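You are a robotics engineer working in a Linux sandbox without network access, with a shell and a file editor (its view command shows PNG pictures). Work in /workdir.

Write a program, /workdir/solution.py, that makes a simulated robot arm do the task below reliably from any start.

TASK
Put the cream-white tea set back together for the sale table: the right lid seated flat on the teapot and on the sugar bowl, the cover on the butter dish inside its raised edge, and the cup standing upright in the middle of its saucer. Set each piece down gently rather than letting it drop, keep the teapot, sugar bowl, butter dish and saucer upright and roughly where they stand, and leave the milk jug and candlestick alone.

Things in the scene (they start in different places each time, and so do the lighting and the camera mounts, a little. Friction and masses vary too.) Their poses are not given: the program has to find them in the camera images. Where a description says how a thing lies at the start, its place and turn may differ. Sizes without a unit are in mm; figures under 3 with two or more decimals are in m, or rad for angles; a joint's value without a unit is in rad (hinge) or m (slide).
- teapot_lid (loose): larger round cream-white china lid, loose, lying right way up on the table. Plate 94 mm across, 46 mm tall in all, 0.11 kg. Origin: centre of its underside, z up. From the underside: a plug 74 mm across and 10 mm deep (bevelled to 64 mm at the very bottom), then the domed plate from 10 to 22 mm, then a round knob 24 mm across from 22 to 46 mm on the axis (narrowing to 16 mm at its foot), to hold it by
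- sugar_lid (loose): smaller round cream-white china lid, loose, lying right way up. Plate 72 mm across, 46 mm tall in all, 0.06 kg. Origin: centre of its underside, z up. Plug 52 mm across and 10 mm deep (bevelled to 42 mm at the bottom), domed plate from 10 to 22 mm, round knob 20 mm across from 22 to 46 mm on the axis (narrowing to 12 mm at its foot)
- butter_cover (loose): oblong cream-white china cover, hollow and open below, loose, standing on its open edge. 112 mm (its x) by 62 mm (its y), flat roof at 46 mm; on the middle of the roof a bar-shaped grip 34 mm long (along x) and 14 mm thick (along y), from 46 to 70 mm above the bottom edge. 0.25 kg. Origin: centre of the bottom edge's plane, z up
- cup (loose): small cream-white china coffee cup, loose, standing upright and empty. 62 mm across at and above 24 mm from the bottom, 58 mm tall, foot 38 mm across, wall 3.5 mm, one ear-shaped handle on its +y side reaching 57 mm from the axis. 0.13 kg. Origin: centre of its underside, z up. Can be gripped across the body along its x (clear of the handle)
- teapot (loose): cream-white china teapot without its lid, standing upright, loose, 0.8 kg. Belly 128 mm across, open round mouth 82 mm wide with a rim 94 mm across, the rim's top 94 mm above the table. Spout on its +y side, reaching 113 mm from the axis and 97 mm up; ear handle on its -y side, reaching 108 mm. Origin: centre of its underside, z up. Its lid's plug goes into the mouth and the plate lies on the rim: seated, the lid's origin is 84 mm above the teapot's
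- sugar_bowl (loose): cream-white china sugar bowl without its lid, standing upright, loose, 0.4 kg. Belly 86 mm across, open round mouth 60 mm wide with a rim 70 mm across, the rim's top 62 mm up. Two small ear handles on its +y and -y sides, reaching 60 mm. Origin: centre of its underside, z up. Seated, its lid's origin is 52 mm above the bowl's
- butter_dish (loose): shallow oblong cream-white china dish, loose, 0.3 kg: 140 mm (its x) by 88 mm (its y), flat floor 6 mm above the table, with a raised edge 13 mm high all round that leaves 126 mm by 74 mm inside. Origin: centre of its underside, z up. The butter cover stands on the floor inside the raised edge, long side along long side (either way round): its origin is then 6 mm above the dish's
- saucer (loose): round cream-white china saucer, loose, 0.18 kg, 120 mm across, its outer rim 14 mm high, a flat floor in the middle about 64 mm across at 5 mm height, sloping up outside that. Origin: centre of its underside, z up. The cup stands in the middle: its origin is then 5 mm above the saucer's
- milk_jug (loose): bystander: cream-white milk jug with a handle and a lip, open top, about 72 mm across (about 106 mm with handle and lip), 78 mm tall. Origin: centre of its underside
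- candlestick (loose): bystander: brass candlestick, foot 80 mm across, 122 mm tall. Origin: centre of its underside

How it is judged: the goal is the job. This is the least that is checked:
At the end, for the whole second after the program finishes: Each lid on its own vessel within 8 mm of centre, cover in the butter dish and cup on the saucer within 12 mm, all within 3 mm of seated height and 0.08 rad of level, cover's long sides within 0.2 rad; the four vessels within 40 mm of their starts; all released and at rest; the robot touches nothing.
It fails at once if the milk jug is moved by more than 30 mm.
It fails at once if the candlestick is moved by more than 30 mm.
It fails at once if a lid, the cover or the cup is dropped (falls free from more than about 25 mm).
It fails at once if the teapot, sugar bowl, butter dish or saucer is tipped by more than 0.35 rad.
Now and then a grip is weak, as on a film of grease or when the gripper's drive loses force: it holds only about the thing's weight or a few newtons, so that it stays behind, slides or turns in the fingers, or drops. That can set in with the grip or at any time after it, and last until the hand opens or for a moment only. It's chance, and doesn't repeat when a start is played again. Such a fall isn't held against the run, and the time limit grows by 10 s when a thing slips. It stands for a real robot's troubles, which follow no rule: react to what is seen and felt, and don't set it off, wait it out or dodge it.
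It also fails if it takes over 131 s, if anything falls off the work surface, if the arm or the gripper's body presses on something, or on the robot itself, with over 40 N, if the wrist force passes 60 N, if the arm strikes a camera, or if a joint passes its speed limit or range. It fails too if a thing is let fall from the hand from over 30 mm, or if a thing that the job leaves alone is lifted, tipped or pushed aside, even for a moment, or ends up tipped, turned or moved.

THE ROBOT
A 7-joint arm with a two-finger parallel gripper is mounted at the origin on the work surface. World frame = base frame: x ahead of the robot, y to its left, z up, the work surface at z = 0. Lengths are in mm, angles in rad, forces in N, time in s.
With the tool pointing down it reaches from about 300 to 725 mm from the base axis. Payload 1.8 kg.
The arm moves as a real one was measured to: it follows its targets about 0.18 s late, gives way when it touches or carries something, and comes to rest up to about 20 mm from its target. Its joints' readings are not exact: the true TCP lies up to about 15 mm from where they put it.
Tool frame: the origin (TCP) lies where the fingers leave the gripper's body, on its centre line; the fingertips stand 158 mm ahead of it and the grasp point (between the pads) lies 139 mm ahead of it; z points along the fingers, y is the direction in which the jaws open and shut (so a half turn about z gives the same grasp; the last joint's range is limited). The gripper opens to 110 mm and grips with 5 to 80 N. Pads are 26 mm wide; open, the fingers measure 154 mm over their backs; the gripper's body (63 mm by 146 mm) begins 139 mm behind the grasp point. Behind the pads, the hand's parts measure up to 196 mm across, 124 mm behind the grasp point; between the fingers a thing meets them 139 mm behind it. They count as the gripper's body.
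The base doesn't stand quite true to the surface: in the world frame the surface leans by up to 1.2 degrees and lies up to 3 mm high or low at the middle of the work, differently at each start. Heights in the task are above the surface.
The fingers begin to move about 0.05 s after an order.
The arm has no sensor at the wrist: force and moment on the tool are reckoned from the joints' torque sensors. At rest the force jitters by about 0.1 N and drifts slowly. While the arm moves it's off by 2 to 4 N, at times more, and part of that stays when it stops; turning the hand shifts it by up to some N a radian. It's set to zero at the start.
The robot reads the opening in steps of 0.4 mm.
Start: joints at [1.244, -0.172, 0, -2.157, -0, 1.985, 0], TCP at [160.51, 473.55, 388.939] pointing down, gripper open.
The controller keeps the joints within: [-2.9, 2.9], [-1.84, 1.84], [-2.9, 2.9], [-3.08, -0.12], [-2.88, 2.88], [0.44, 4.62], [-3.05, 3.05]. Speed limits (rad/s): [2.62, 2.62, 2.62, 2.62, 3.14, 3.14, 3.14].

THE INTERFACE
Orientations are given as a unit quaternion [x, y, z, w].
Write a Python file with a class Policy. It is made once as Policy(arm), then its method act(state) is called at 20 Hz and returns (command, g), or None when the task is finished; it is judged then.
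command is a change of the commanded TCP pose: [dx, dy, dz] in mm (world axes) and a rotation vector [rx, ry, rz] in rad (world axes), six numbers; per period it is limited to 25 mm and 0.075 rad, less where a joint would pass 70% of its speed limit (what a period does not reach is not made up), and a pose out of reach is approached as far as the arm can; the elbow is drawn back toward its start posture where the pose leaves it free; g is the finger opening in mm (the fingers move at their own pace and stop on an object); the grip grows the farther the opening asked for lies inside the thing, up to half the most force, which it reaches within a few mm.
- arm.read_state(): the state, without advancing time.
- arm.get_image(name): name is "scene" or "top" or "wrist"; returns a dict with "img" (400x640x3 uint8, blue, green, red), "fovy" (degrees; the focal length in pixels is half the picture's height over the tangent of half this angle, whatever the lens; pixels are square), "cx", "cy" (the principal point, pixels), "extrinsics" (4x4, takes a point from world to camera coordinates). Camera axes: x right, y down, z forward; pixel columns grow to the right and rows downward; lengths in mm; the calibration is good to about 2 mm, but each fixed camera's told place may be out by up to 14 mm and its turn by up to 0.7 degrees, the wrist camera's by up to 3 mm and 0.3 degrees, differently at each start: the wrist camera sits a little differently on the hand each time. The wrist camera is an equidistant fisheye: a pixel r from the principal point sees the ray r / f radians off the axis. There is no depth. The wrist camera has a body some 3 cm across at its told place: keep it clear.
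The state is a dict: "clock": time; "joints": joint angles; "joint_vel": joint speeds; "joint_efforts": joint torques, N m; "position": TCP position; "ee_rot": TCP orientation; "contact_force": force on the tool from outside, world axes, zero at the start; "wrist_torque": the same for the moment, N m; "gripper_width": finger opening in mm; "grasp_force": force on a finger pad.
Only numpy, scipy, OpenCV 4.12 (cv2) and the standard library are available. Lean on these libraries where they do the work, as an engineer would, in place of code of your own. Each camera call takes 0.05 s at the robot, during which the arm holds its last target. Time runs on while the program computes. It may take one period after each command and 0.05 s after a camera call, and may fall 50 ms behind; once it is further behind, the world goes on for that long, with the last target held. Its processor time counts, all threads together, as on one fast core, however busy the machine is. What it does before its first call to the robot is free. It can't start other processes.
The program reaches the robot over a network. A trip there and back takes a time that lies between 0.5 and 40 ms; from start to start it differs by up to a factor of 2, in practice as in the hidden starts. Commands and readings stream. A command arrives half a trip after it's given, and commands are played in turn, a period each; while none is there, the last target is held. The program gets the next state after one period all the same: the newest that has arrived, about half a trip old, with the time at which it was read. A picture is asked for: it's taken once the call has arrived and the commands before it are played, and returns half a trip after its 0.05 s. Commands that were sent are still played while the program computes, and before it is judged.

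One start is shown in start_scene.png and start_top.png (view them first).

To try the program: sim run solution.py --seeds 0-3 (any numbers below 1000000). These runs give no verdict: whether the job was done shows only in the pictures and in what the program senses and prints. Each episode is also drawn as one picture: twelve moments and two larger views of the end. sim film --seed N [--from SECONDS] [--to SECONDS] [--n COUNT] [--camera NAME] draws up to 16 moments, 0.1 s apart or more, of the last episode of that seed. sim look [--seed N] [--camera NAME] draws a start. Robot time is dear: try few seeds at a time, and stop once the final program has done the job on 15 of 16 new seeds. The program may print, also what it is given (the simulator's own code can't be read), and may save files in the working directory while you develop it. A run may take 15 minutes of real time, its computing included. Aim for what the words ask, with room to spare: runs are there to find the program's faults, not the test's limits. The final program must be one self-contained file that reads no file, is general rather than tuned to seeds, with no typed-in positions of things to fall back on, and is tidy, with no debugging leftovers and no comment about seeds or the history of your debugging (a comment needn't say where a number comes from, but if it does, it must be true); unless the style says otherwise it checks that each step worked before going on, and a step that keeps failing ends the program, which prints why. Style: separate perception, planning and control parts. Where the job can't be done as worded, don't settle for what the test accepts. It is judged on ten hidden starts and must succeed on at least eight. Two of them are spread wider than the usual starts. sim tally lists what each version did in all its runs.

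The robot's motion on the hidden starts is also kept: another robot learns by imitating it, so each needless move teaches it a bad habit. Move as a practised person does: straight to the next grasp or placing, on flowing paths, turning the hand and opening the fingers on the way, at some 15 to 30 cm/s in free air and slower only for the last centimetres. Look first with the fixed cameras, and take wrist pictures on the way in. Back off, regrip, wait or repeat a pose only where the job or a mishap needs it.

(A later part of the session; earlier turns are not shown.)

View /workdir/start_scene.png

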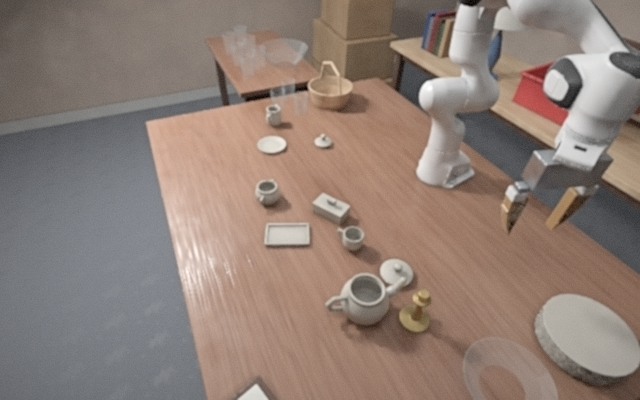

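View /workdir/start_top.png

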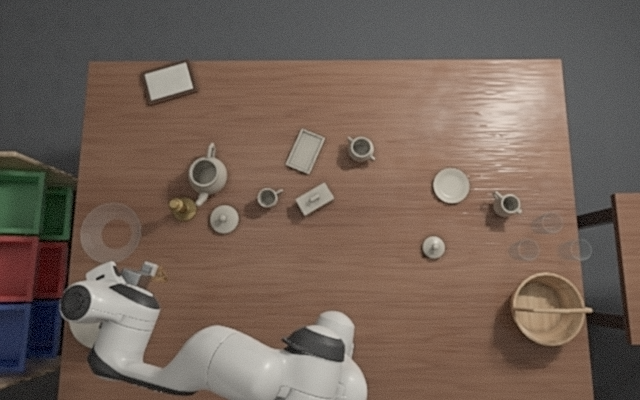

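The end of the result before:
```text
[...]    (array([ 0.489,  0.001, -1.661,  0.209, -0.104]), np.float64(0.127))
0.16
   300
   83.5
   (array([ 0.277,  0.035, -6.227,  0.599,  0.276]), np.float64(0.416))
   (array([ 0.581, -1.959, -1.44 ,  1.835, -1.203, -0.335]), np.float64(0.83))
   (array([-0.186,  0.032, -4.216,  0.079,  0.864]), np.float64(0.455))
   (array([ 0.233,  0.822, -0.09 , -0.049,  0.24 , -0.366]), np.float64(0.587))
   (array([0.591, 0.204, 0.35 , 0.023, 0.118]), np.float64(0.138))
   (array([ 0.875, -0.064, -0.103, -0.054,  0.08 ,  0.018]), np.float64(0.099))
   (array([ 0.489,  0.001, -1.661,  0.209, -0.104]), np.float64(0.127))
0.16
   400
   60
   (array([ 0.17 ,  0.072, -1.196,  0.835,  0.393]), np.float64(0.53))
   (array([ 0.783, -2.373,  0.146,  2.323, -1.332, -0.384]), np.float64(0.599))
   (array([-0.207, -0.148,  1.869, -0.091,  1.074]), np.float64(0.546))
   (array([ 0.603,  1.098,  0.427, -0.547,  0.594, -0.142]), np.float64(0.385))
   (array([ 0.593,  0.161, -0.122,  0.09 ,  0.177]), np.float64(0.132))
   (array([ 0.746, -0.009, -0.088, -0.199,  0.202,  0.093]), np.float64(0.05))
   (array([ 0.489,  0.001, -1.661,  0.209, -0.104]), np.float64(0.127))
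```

```bash
cd /workdir/dev; python3 - <<'E'
import pickle,numpy as np,cv2
log,im,det=pickle.load(open('fly.pkl','rb'))
def crop(i,x,y,s=80): 
    a=cv2.copyMakeBorder(im[i]['img'],100,100,100,100,0);return cv2.resize(a[y+100-s:y+100+s,x+100-s:x+100+s],(480,480),interpolation=cv2.INTER_CUBIC)
c=[crop(11,570,125),crop(35,70,145,90),crop(41,80,20,90),crop(47,55,165,50),crop(47,160,165,55),crop(41,55,170,50),crop(29,605,260,55),crop(47,560,175,70),crop(11,375,205,70),crop(11,245,130,70),crop(47,378,210,60),crop(17,375,190,90)]
cv2.imwrite('a.png',np.vstack([np.hstack(c[r*4:r*4+4]) for r in range(3)]))
E
```

View /workdir/dev/a.png

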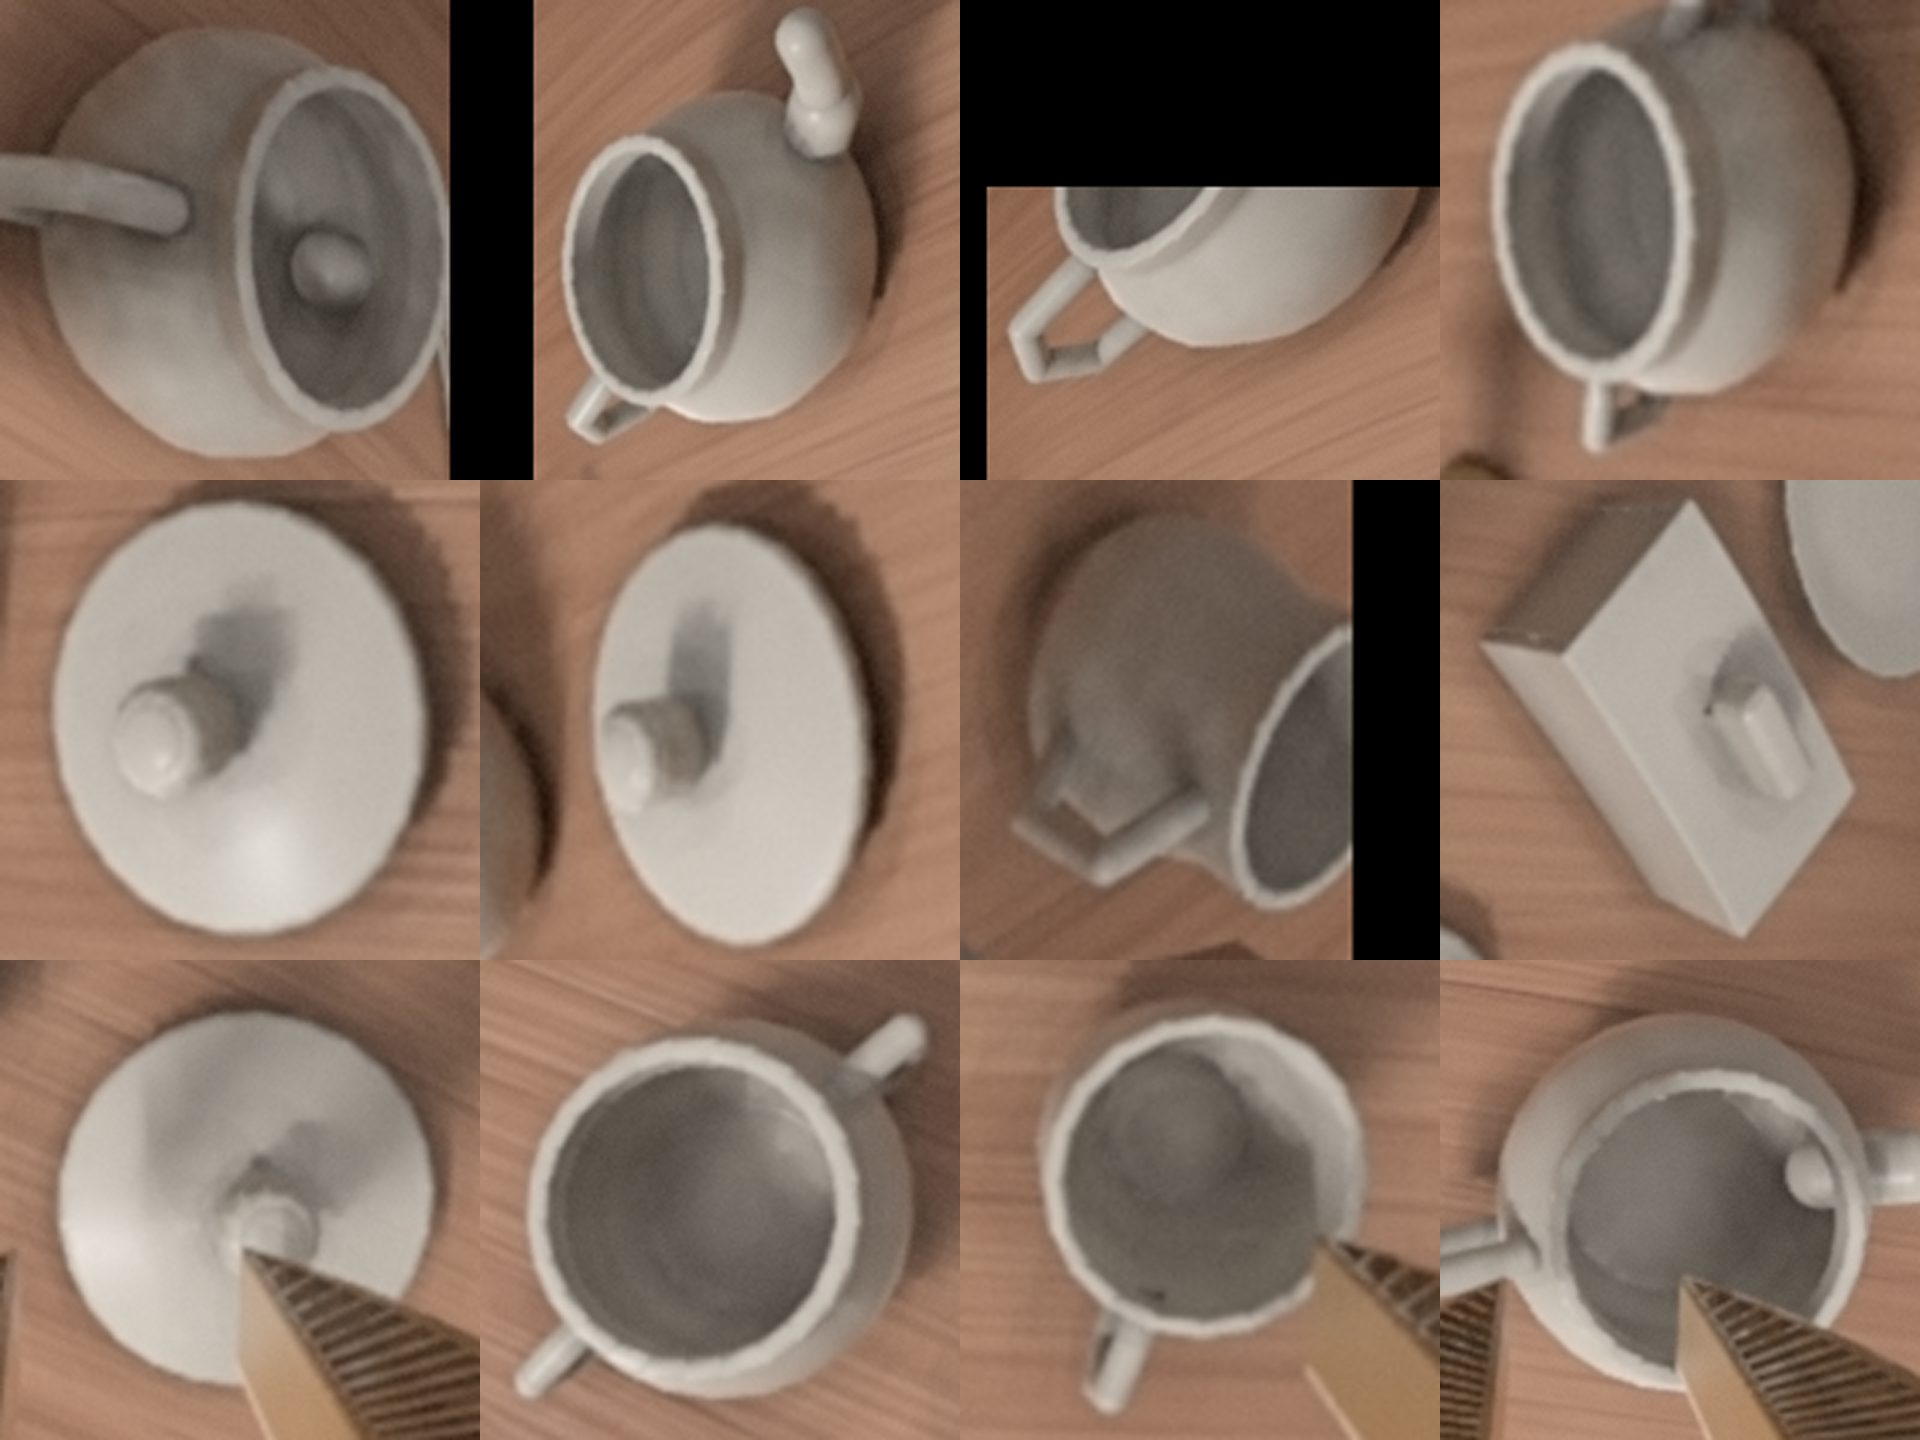

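```bash
cd /workdir/dev; cat > p1_head.py <<'E'
"""Put a tea set back together: two lids, a butter cover and a cup.

Perception finds every piece in the top camera and then refines the ones being handled by
fitting their edges in wrist pictures. Planning picks the order, the hand's turns and arched
paths that clear the other pieces. Control streams these paths to the soft, lagging arm.
Lengths are in mm, angles in rad, times in s.
"""
import itertools
from dataclasses import dataclass, field

import cv2
import numpy as np
from scipy import ndimage
from scipy.interpolate import BPoly
from scipy.optimize import least_squares, linear_sum_assignment
from scipy.spatial.transform import Rotation

cv2.setNumThreads(1)

UP = np.array([0.0, 0.0, 1.0])


class Failure(Exception):
    """The job can't go on; the message says why."""


def wrap(angle, period=2 * np.pi):
    return (angle + period / 2) % period - period / 2


def turn(yaw):
    c, s = np.cos(yaw), np.sin(yaw)
    return np.array([[c, -s, 0], [s, c, 0], [0, 0, 1.0]])


def place(points, pose):
    """Body points to world points, for an upright pose (x, y, z, yaw)."""
    return points @ turn(pose[3]).T + pose[:3]


def smoothstep(u):
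    u = np.clip(u, 0, 1)
    return u * u * (3 - 2 * u)


# ======================================================================================
# The things and the hand
# ======================================================================================

def ring(radius, z, count=48):
    a = np.linspace(0, 2 * np.pi, count, endpoint=False)
    return np.c_[radius * np.cos(a), radius * np.sin(a), np.full(count, z)]


def lathe(*profile):
    return np.vstack([ring(radius, z, 32) for radius, z in profile])


def block(half_x, half_y, bottom, top):
    return np.array(list(itertools.product((-half_x, half_x), (-half_y, half_y), (bottom, top))), float)


def round_edge(radius, z, side=1):
    """Points of a circular edge and the directions from its bright side to its dark side."""
    return ring(radius, z), side * ring(1, 0)


def oblong_edge(half_x, half_y, z):
    points, across = [], []
    for sign in (-1, 1):
        for u in np.linspace(-0.9, 0.9, 14):
            points += [(u * half_x, sign * half_y, z), (sign * half_x, u * half_y, z)]
            across += [(0, sign, 0), (sign, 0, 0)]
    return np.array(points), np.array(across, float)


def rim_edges(outer, inner, z):
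    return tuple(np.vstack(pair) for pair in zip(round_edge(outer, z), round_edge(inner, z, -1)))


@dataclass
class Shape:
    body: np.ndarray            # points whose convex hull gives the outline
    posts: list                 # upright cylinders (x, y, radius, height) that enclose the thing
    edges: tuple = None         # crisp edges of its top face, for fine measurement
    ears: list = field(default_factory=list)    # points on handles and spouts
    hollow: bool = False
    oblong: bool = False


def oblong_posts(half_x, half_y, height):
    corners = [(sx * (half_x - 10), sy * (half_y - 10), 14, height) for sx in (-1, 1) for sy in (-1, 1)]
    return corners + [(x, 0, half_y + 2, height) for x in np.linspace(-1, 1, 3) * (half_x - half_y)]


SHAPES = {
    "teapot_lid": Shape(lathe((37, 0), (47, 10), (47, 13), (12, 22)),
                        [(0, 0, 47, 20), (0, 0, 12, 46)], round_edge(47, 13)),
    "sugar_lid": Shape(lathe((26, 0), (36, 10), (36, 13), (10, 22)),
                       [(0, 0, 36, 20), (0, 0, 10, 46)], round_edge(36, 13)),
    "butter_cover": Shape(block(56, 31, 0, 46), oblong_posts(56, 31, 46) + [(0, 0, 18, 70)],
                          oblong_edge(56, 31, 46), oblong=True),
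    "cup": Shape(lathe((19, 0), (28, 12), (31, 24), (31, 58)), [(0, 0, 31, 58), (0, 46, 11, 54)],
                 rim_edges(31, 27.5, 58), [(0, 42, 47), (0, 47, 45), (0, 52, 42)], hollow=True),
    "teapot": Shape(lathe((40, 0), (57, 18), (64, 42), (60, 62), (47, 94)),
                    [(0, 0, 64, 75), (0, 0, 50, 94)] + [(0, y, 15, 97) for y in (-98, -74, 74, 98)],
                    rim_edges(47, 41, 94), [(0, y, 75) for y in (-100, -90, -80, 80, 90, 100)], hollow=True),
    "sugar_bowl": Shape(lathe((28, 0), (39, 12), (43, 28), (41, 42), (35, 62)),
                        [(0, 0, 43, 62), (0, 50, 10, 56), (0, -50, 10, 56)],
                        rim_edges(35, 30, 62), [(0, y, 46) for y in (-56, -51, 51, 56)], hollow=True),
    "butter_dish": Shape(block(70, 44, 0, 13), oblong_posts(70, 44, 13), oblong_edge(70, 44, 13), oblong=True),
    "saucer": Shape(lathe((34, 0), (60, 11), (60, 14)), [(0, 0, 60, 14)], round_edge(60, 14)),
    "milk_jug": Shape(lathe((28, 0), (36, 15), (36, 35), (29, 78)), [(0, 0, 62, 80)], hollow=True),
    "candlestick": Shape(lathe((40, 0), (40, 6)), [(0, 0, 42, 25), (0, 0, 28, 122)]),
}


@dataclass
class Job:
    piece: str
    vessel: str
    seat: float         # height of the seated piece's origin above the vessel's
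    sink: float         # how far it goes down past the vessel's top to get there
    tips: float         # height of the fingertips above the piece's origin when gripping
    width: float        # thickness between the pads
    opening: float      # finger opening for coming and going
    play: float         # offset from the vessel's centre up to which it counts as in place


JOBS = [
    Job("teapot_lid", "teapot", 84, 10, 26, 24, 50, 6.5),
    Job("sugar_lid", "sugar_bowl", 52, 10, 26, 20, 46, 6.5),
    Job("butter_cover", "butter_dish", 6, 7, 51, 14, 42, 10.0),
    Job("cup", "saucer", 5, 9, 24, 62, 86, 9.0),
]

TIPS = np.array([0.0, 0.0, 158.0])      # the point between the fingertips, in the tool frame
HAND_ROW = 305                          # the gripper's body fills the wrist picture below this row


def finger_points(opening, side):
    """Corners of one wedge-shaped finger in the tool frame."""
    inner = opening / 2
    sections = [(158, 12, 2), (105, 15, 20), (55, 18, 33)]
    return np.array([(sx * half_x, side * (inner + y), z) for z, half_x, thickness in sections
                     for sx in (-1, 1) for y in (0, thickness)])


E
cat > p2_perc.py <<'E'
# ======================================================================================
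# Perception
# ======================================================================================

class View:
    """One picture with its camera model."""

    def __init__(self, shot, fisheye=False):
        self.image = shot["img"].astype(np.float32)
        self.fisheye = fisheye
        self.focal = self.image.shape[0] / 2 / np.tan(np.radians(shot["fovy"]) / 2)
        self.centre = np.array([shot["cx"], shot["cy"]])
        self.extrinsics = np.asarray(shot["extrinsics"], float)
        self.pose = np.linalg.inv(self.extrinsics)
        self.clear = np.zeros(self.image.shape[:2], np.uint8)
        self.clear[4:HAND_ROW if fisheye else -4, 4:-4] = 1

    def to_camera(self, points):
        return points @ self.extrinsics[:3, :3].T + self.extrinsics[:3, 3]

    def project(self, points):
        p = self.to_camera(points)
        if not self.fisheye:
            return self.centre + self.focal * p[..., :2] / p[..., 2:]
        off_axis = np.hypot(p[..., :1], p[..., 1:2]) + 1e-9
        return self.centre + self.focal * np.arctan2(off_axis, p[..., 2:]) * p[..., :2] / off_axis

    def on_plane(self, pixel, z):
        """Where a fixed camera's ray through a pixel meets the height z."""
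        ray = self.pose[:3, :3] @ np.r_[(pixel - self.centre) / self.focal, 1]
        return self.pose[:3, 3] + ray * (z - self.pose[2, 3]) / ray[2]

    def scale(self, point):
        """Pixels per mm at a world point."""
        return self.focal / np.linalg.norm(point - self.pose[:3, 3])

    def hide(self, points, margin=5):
        """Leave out the part of the picture that a convex body covers."""
        hull = cv2.convexHull(np.round(self.project(points)).astype(np.int32))
        cv2.fillConvexPoly(self.clear, hull, 0)
        cv2.polylines(self.clear, [hull], True, 0, 2 * margin)

    def shows(self, pixels):
        return sample(self.clear, pixels, cv2.INTER_NEAREST) > 0

    def outline(self, shape, pose, count=64):
        """Body points on the silhouette, their pixels and the outward normals there."""
        p = self.to_camera(place(shape.body, pose))
        flat = (p[:, :2] / np.maximum(p[:, 2:], 1)).astype(np.float32)
        hull = cv2.convexHull(flat, returnPoints=False)[:, 0]
        loop = np.r_[hull, hull[0]]
        along = np.r_[0, np.cumsum(np.linalg.norm(np.diff(flat[loop], axis=0), axis=1))]
        at = (np.arange(count) + 0.5) / count * along[-1]
        points = np.column_stack([np.interp(at, along, axis) for axis in shape.body[loop].T])
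        pixels = self.project(place(points, pose))
        tangents = np.roll(pixels, -1, 0) - np.roll(pixels, 1, 0)
        return points, pixels, normals_of(tangents, pixels - pixels.mean(0))

    def edges(self, shape, pose):
        """The same for the crisp edges of the top face."""
        points, across = shape.edges
        pixels = self.project(place(points, pose))
        tangents = self.project(place(points + np.cross(UP, across), pose)) - pixels
        return points, pixels, normals_of(tangents, self.project(place(points + across, pose)) - pixels)


def normals_of(tangents, outward):
    normals = tangents[:, ::-1] * (1, -1) / (np.linalg.norm(tangents, axis=1, keepdims=True) + 1e-9)
    return normals * np.sign(np.sum(normals * outward, axis=1, keepdims=True))


def sample(image, pixels, interpolation=cv2.INTER_LINEAR):
    grid = pixels.astype(np.float32).reshape(len(pixels), -1, 2)
    return cv2.remap(image, grid, None, interpolation).reshape(pixels.shape[:-1] + image.shape[2:])


def tint(bgr):
    """Redness relative to brightness: about 0.12 on the wood and 0.02 on china."""
    return (bgr[..., 2] - bgr[..., 1]) / (bgr[..., 2] + bgr[..., 1] + 10)


def shift_grid(reach, step):
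    ticks = np.arange(-np.ceil(reach / step), np.ceil(reach / step) + 1) * step
    return np.stack(np.meshgrid(ticks, ticks), -1).reshape(-1, 2)


def best_shift(view, mask, pixels, normals, shifts, gap):
    """The shift that best lays an outline on a mask's border, and the contrast across it there."""
    moved = pixels[:, None] + shifts
    step = gap * normals[:, None]
    shown = view.shows(moved)
    contrast = (sample(mask, moved - step) - sample(mask, moved + step)) * shown
    scores = contrast.sum(0) / np.maximum(shown.sum(0), 0.5 * len(pixels))
    return shifts[scores.argmax()], scores.max()


def china_mask(view):
    """1 on china and 0 on wood, judged against the wood nearby so that glare and shade drop out."""
    blue, green, red = cv2.split(cv2.GaussianBlur(view.image, (0, 0), 0.7))
    redness = red - green - 0.4 * (green - blue)
    size = 171 if view.fisheye else 55
    small = cv2.resize(redness, None, fx=0.25, fy=0.25, interpolation=cv2.INTER_AREA)
    wood = cv2.blur(cv2.morphologyEx(small, cv2.MORPH_CLOSE, np.ones((size // 4 | 1,) * 2)), (5, 5))
    wood = cv2.resize(wood, redness.shape[::-1])
    return np.clip(((wood - redness) / np.maximum(wood - 2, 6) - 0.3) / 0.45, 0, 1)


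def brass_mask(view):
    blue, green, red = cv2.split(cv2.GaussianBlur(view.image, (0, 0), 1.0))
    return np.clip(((green - blue - 0.65 * (red - green)) / (green + 10) - 0.05) / 0.06, 0, 1)


def blob_centres(view, mask, least_radius):
    """Centres, in pixels, of the mask's blobs that lie in the arm's working area."""
    depth = cv2.GaussianBlur(cv2.distanceTransform((mask > 0.5).astype(np.uint8), cv2.DIST_L2, 5), (0, 0), 2.5)
    peaks = (depth == cv2.dilate(depth, np.ones((15, 15)))) & (depth > 2)
    centres = []
    for row, column in sorted(zip(*np.nonzero(peaks)), key=lambda at: -depth[at]):
        pixel = np.array([column, row], float)
        point = view.on_plane(pixel, 30)
        in_reach = point[0] > 150 and 250 < np.hypot(*point[:2]) < 850
        apart = all(np.linalg.norm(pixel - other) > 45 * view.scale(point) for other in centres)
        if in_reach and apart and depth[row, column] > least_radius * view.scale(point):
            centres.append(pixel)
    return centres


def match_blob(view, mask, shape, pixel):
    """How well a shape explains the blob at a pixel, and its pose if it does."""
    height = shape.body[:, 2].mean()
    best_score, best_pose = -np.inf, None
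    for yaw in np.arange(0, np.pi, np.pi / 16) if shape.oblong else [0.0]:
        pose = np.r_[view.on_plane(pixel, height)[:2], 0, yaw]
        _, pixels, normals = view.outline(shape, pose, 40)
        shift, score = best_shift(view, mask, pixels, normals, shift_grid(4, 1), 1.5)
        if score > best_score:
            best_score, best_pose = score, np.r_[view.on_plane(pixel + shift, height)[:2], 0, yaw]
    top = shape.body[:, 2].max()
    radius = np.abs(shape.body[shape.body[:, 2] == top, 1]).max() if shape.hollow else 26
    inside = np.median(sample(view.image, view.project(place(ring(0.6 * radius, top), best_pose)))[:, 1])
    border = np.percentile(sample(view.image, view.project(place(ring(0.93 * radius, top), best_pose)))[:, 1], 70)
    dark_inside = smoothstep((1 - inside / max(border, 1) - 0.08) / 0.2)
    return best_score - 0.3 * abs(dark_inside - shape.hollow), best_pose


def handle_yaw(view, shape, pose):
    """The turn at which thin strips of china stick out where the shape has its handles."""
    yaws = np.arange(0, 2 * np.pi, np.pi / 36)
    ears = np.array(shape.ears, float)
    strips = np.stack([ears + (x, 0, 0) for x in (0, -12, 12)])
    pixels = view.project(np.stack([place(strips, np.r_[pose[:3], yaw]) for yaw in yaws]))
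    redness = tint(sample(view.image, pixels))
    return yaws[(redness[:, 1:].mean(1) + redness[:, 1:].min(1) - 2 * redness[:, 0]).mean(1).argmax()]


def survey(view):
    """Poses of all the things, from the top camera."""
    mask = china_mask(view)
    names = [name for name in SHAPES if name != "candlestick"]
    matches = [[match_blob(view, mask, SHAPES[name], pixel) for name in names]
               for pixel in blob_centres(view, mask, 16)]
    if len(matches) < len(names):
        raise Failure(f"only {len(matches)} pieces of china are in sight")
    scores = np.array([[score for score, _ in row] for row in matches])
    layout = {}
    for blob, kind in zip(*linear_sum_assignment(scores, maximize=True)):
        name, (score, pose) = names[kind], matches[blob][kind]
        if score < 0.15:
            raise Failure(f"nothing looks like the {name}")
        layout[name] = fit_pose(view, SHAPES[name], pose, np.diag([25, 25, 0.01, 0.02]), (3, 2), fine=False).pose
        if SHAPES[name].ears:
            layout[name][3] = handle_yaw(view, SHAPES[name], layout[name])
    brass = brass_mask(view)
    feet = [match_blob(view, brass, SHAPES["candlestick"], pixel) for pixel in blob_centres(view, brass, 12)]
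    if not feet:
        raise Failure("the candlestick is not in sight")
    layout["candlestick"] = max(feet, key=lambda match: match[0])[1]
    return layout


@dataclass
class Fit:
    pose: np.ndarray
    covariance: np.ndarray
    seen: float         # share of the edge that is in view
    agreement: float    # share of that which lies on an edge in the picture

    @property
    def good(self):
        return self.seen > 0.25 and self.agreement > 0.55


def edge_offsets(view, pixels, normals, reach, light_weight):
    """Distance along each normal to the best china edge nearby, and whether there is one."""
    steps = np.arange(-reach - 2, reach + 2.1, 0.5)
    along = normals[:, ::-1] * (1, -1)
    lines = pixels[:, None] + steps[:, None] * normals[:, None]
    colour = sum(sample(view.image, lines + k * along[:, None]) for k in (-1, 0, 1)) / 3
    blue = colour[..., 0] / (colour[..., 0].mean(1, keepdims=True) + 5)
    signal = (1 - light_weight) * tint(colour) / 0.1 - light_weight * blue / 0.5
    slope = 2 * ndimage.gaussian_filter1d(signal, 1.4, axis=1, order=1, mode="nearest")
    peaks = np.zeros_like(slope)
    middle = slope[:, 4:-4]
    peaks[:, 4:-4] = middle * ((middle >= slope[:, 3:-5]) & (middle > slope[:, 5:-3]))
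    index = np.clip((peaks * np.exp(-0.5 * (steps / reach) ** 2)).argmax(1), 1, len(steps) - 2)
    rows = np.arange(len(pixels))
    before, at, after = (slope[rows, index + k] for k in (-1, 0, 1))
    offsets = steps[index] + 0.25 * (before - after) / np.minimum(before - 2 * at + after, -1e-6)
    return offsets, peaks[rows, index] > 0.04


def fit_pose(view, shape, prior, covariance, reaches, fine=True, start=None):
    """Pull a shape's outline, or its fine edges, onto the picture's edges, given a prior pose."""
    pose = np.array(prior if start is None else start, float)
    whiten = np.linalg.cholesky(np.linalg.inv(covariance)).T
    for reach in reaches:
        points, pixels, normals = view.edges(shape, pose) if fine else view.outline(shape, pose)
        offsets, found = edge_offsets(view, pixels, normals, reach, 0.8 if fine else 0.15)
        shown = view.shows(pixels)
        used = shown & found
        if used.sum() < 8:
            return Fit(pose, covariance, shown.mean(), 0.0)
        weight = np.sqrt(40 / len(points))     # neighbouring edge points don't err independently
        points, normals, targets = points[used], normals[used], (pixels + offsets[:, None] * normals)[used]

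        def misses(trial):
            return np.sum((view.project(place(points, trial)) - targets) * normals, axis=1)

        def residuals(trial):
            miss = misses(trial)
            return np.r_[weight * miss / np.hypot(1, miss / (0.5 * reach)), whiten @ (trial - prior)]

        solution = least_squares(lambda change: residuals(pose + change), np.zeros(4), method="lm",
                                 x_scale=(1, 1, 1, 0.02), ftol=1e-3)
        pose = pose + solution.x
    agreement = np.sum(np.abs(misses(pose)) < 1.2) / shown.sum()
    return Fit(pose, np.linalg.inv(solution.jac.T @ solution.jac), shown.mean(), agreement)


class Track:
    """A thing's pose as the wrist camera sees it, in the frame that the arm's readings define.

    The readings' error changes as the arm moves, so the estimate loses certainty with the hand's
    travel and turn, and the latest, nearest pictures count most.
    """

    def __init__(self, name, pose, spread=(16, 16, 10, 0.06)):
        self.shape = SHAPES[name]
        self.pose = np.array(pose, float)
        self.covariance = np.diag(np.square(spread, dtype=float))
        self.seen_from = None

    def uncertainty(self, camera):
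        """Covariance of the pose for a camera that has moved on to another place."""
        if self.seen_from is None:
            return self.covariance
        travel = np.linalg.norm(camera[:3, 3] - self.seen_from[:3, 3])
        swing = np.linalg.norm(camera[:3, 0] - self.seen_from[:3, 0])
        drift = 0.5 + 0.015 * travel + 2.5 * swing
        return self.covariance + np.diag([drift, drift, drift, 0.003 * drift]) ** 2

    def update(self, view):
        """Take in a wrist picture; tells whether the thing was recognised in it."""
        prior = self.uncertainty(view.pose)
        _, pixels, normals = view.outline(self.shape, self.pose, 48)
        if view.shows(pixels).mean() < 0.3:
            return False
        spread = np.sqrt(prior[0, 0] + prior[1, 1])
        start = self.pose
        if spread > 5:
            reach = 2.2 * spread * view.scale(self.pose[:3])
            shift, _ = best_shift(view, china_mask(view), pixels, normals, shift_grid(reach, 3), 4)
            here = view.project(self.pose[:3])
            per_mm = (view.project(self.pose[:3] + np.eye(3)[:2]) - here).T
            start = self.pose + np.r_[np.linalg.solve(per_mm, shift), 0, 0]
            start = fit_pose(view, self.shape, self.pose, prior, (8, 4), fine=False, start=start).pose
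        fit = fit_pose(view, self.shape, self.pose, prior, (5, 3, 2), start=start)
        self.last_fit = fit
        if fit.good:
            self.pose, self.covariance, self.seen_from = fit.pose, fit.covariance, view.pose
        return fit.good


E
cat p1_head.py p2_perc.py > per.py; cat > t_top.py <<'E'
import pickle,time,sys,glob
from per import *
import per
np.set_printoptions(precision=2,suppress=True,linewidth=200)
ims=[]
orig=per.linear_sum_assignment
def lsa(s,maximize):
    a,b=orig(s,maximize=True);tot=s[a,b].sum();m=[]
    for i,j in zip(a,b):
        t=s.copy();t[i,j]=-9;c,d=orig(t,maximize=True);m.append(tot-t[c,d].sum())
    o=np.argsort(b);print(len(s),s[a,b][o],'margin',np.array(m)[o],end=' ');return a,b
per.linear_sum_assignment=lsa
for f in sorted(glob.glob('data/s*.pkl')):
    d=pickle.load(open(f,'rb'));v=View(d['top']);t=time.time();print(f[5:-4],end=' ')
    try:L=survey(v)
    except Failure as e: print(e);L={}
    print(round(time.time()-t,2))
    im=cv2.resize(d['top']['img'],None,fx=2,fy=2,interpolation=cv2.INTER_CUBIC)
    for n,p in L.items():
        _,px,_=v.outline(SHAPES[n],p);cv2.polylines(im,[(px*2+.5).round().astype(np.int32)],1,(0,255,0))
        cv2.putText(im,n[:3]+n[-3:],tuple((px.max(0)*2).astype(int).tolist()),0,.4,(255,255,0))
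        for e in SHAPES[n].ears: cv2.circle(im,tuple((v.project(place(np.array(e,float),p))*2+.5).round().astype(int).tolist()),1,(0,0,255),-1)
    ims.append(im[200:560,240:1080])
for k in range(len(ims)//8): cv2.imwrite(f'top{k}.png',np.vstack([np.hstack(ims[k*8+r*2:k*8+r*2+2]) for r in range(4)]))
E
python3 t_top.py
```

```text
s00 11 [0.85 0.85 0.6  0.77 0.67 0.73 0.74 0.86 0.65] margin [0.6  0.4  0.31 0.62 0.56 0.35 0.53 0.75 0.47] 0.26
s01 11 [0.76 0.88 0.74 0.79 0.66 0.72 0.78 0.88 0.65] margin [0.51 0.43 0.47 0.42 0.81 0.44 0.57 0.73 0.42] 0.28
s02 12 [0.73 0.84 0.7  0.76 0.61 0.62 0.77 0.76 0.67] margin [0.47 0.43 0.36 0.34 0.49 0.26 0.48 0.58 0.26] 0.34
s03 10 [0.74 0.81 0.61 0.75 0.63 0.66 0.78 0.78 0.63] margin [0.49 0.36 0.3  0.58 0.52 0.29 0.49 0.52 0.29] 0.22
s04 12 [0.85 0.89 0.69 0.77 0.61 0.71 0.87 0.88 0.69] margin [0.59 0.44 0.36 0.44 0.58 0.39 0.65 0.78 0.53] 0.27
s05 11 [0.85 0.82 0.69 0.76 0.68 0.69 0.82 0.85 0.67] margin [0.57 0.3  0.33 0.32 0.79 0.24 0.58 0.71 0.24] 0.22
s06 11 [0.86 0.86 0.8  0.71 0.61 0.7  0.7  0.87 0.64] margin [0.6  0.38 0.46 0.41 0.77 0.36 0.47 0.77 0.36] 0.22
s07 11 [0.78 0.83 0.66 0.69 0.57 0.66 0.81 0.84 0.63] margin [0.52 0.43 0.35 0.28 0.68 0.31 0.51 0.68 0.28] 0.23
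s08 12 [0.8  0.84 0.6  0.74 0.65 0.67 0.78 0.84 0.61] margin [0.48 0.39 0.24 0.44 0.66 0.25 0.52 0.68 0.25] 0.37
s09 11 [0.83 0.88 0.72 0.75 0.58 0.71 0.78 0.89 0.64] margin [0.58 0.43 0.4  0.5  0.53 0.48 0.59 0.74 0.5 ] 0.37
s10 10 [0.77 0.82 0.68 0.77 0.66 0.66 0.82 0.82 0.49] margin [0.5  0.32 0.35 0.05 0.88 0.23 0.55 0.74 0.05] 0.33
s11 11 [0.86 0.78 0.63 0.65 0.59 0.63 0.72 0.89 0.64] margin [0.61 0.49 0.26 0.45 0.77 0.37 0.46 0.77 0.37] 0.38
s12 11 [0.85 0.88 0.73 0.8  0.6  0.71 0.78 0.85 0.68] margin [0.6  0.42 0.41 0.54 0.53 0.42 0.57 0.65 0.53] 0.36
s13 12 [0.81 0.86 0.7  0.74 0.62 0.67 0.84 0.87 0.69] margin [0.51 0.37 0.31 0.33 0.69 0.32 0.62 0.69 0.32] 0.32
s14 10 [0.77 0.83 0.48 0.69 0.52 0.63 0.8  0.79 0.63] margin [0.5  0.45 0.15 0.3  0.53 0.29 0.52 0.53 0.29] 0.21
s15 10 [0.82 0.86 0.51 0.74 0.56 0.65 0.84 0.87 0.45] margin [0.54 0.27 0.14 0.27 0.48 0.14 0.59 0.67 0.14] 0.22
s16 10 [0.72 0.86 0.69 0.75 0.65 0.7  0.79 0.89 0.62] margin [0.48 0.38 0.33 0.3  0.86 0.37 0.52 0.79 0.3 ] 0.24
s17 10 [0.86 0.85 0.69 0.72 0.62 0.65 0.81 0.81 0.66] margin [0.54 0.38 0.31 0.53 0.82 0.51 0.6  0.74 0.51] 0.21
s18 11 [0.85 0.89 0.78 0.73 0.66 0.76 0.77 0.88 0.65] margin [0.56 0.39 0.44 0.39 0.71 0.58 0.56 0.71 0.37] 0.26
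s19 10 [0.85 0.87 0.58 0.67 0.59 0.69 0.86 0.89 0.49] margin [0.58 0.45 0.23 0.38 0.69 0.33 0.62 0.7  0.33] 0.22
s20 12 [0.84 0.85 0.7  0.71 0.54 0.72 0.76 0.85 0.53] margin [0.61 0.47 0.38 0.47 0.65 0.36 0.56 0.65 0.36] 0.3
s21 11 [0.82 0.87 0.71 0.67 0.45 0.67 0.79 0.86 0.65] margin [0.54 0.4  0.38 0.33 0.55 0.26 0.59 0.55 0.26] 0.31
s22 11 [0.81 0.84 0.65 0.73 0.61 0.65 0.73 0.77 0.61] margin [0.57 0.41 0.34 0.23 0.61 0.4  0.49 0.61 0.23] 0.28
s23 11 [0.81 0.79 0.62 0.74 0.63 0.69 0.81 0.85 0.62] margin [0.57 0.34 0.3  0.16 0.55 0.35 0.57 0.64 0.16] 0.23
```

View /workdir/dev/top1.png

View /workdir/dev/top2.png

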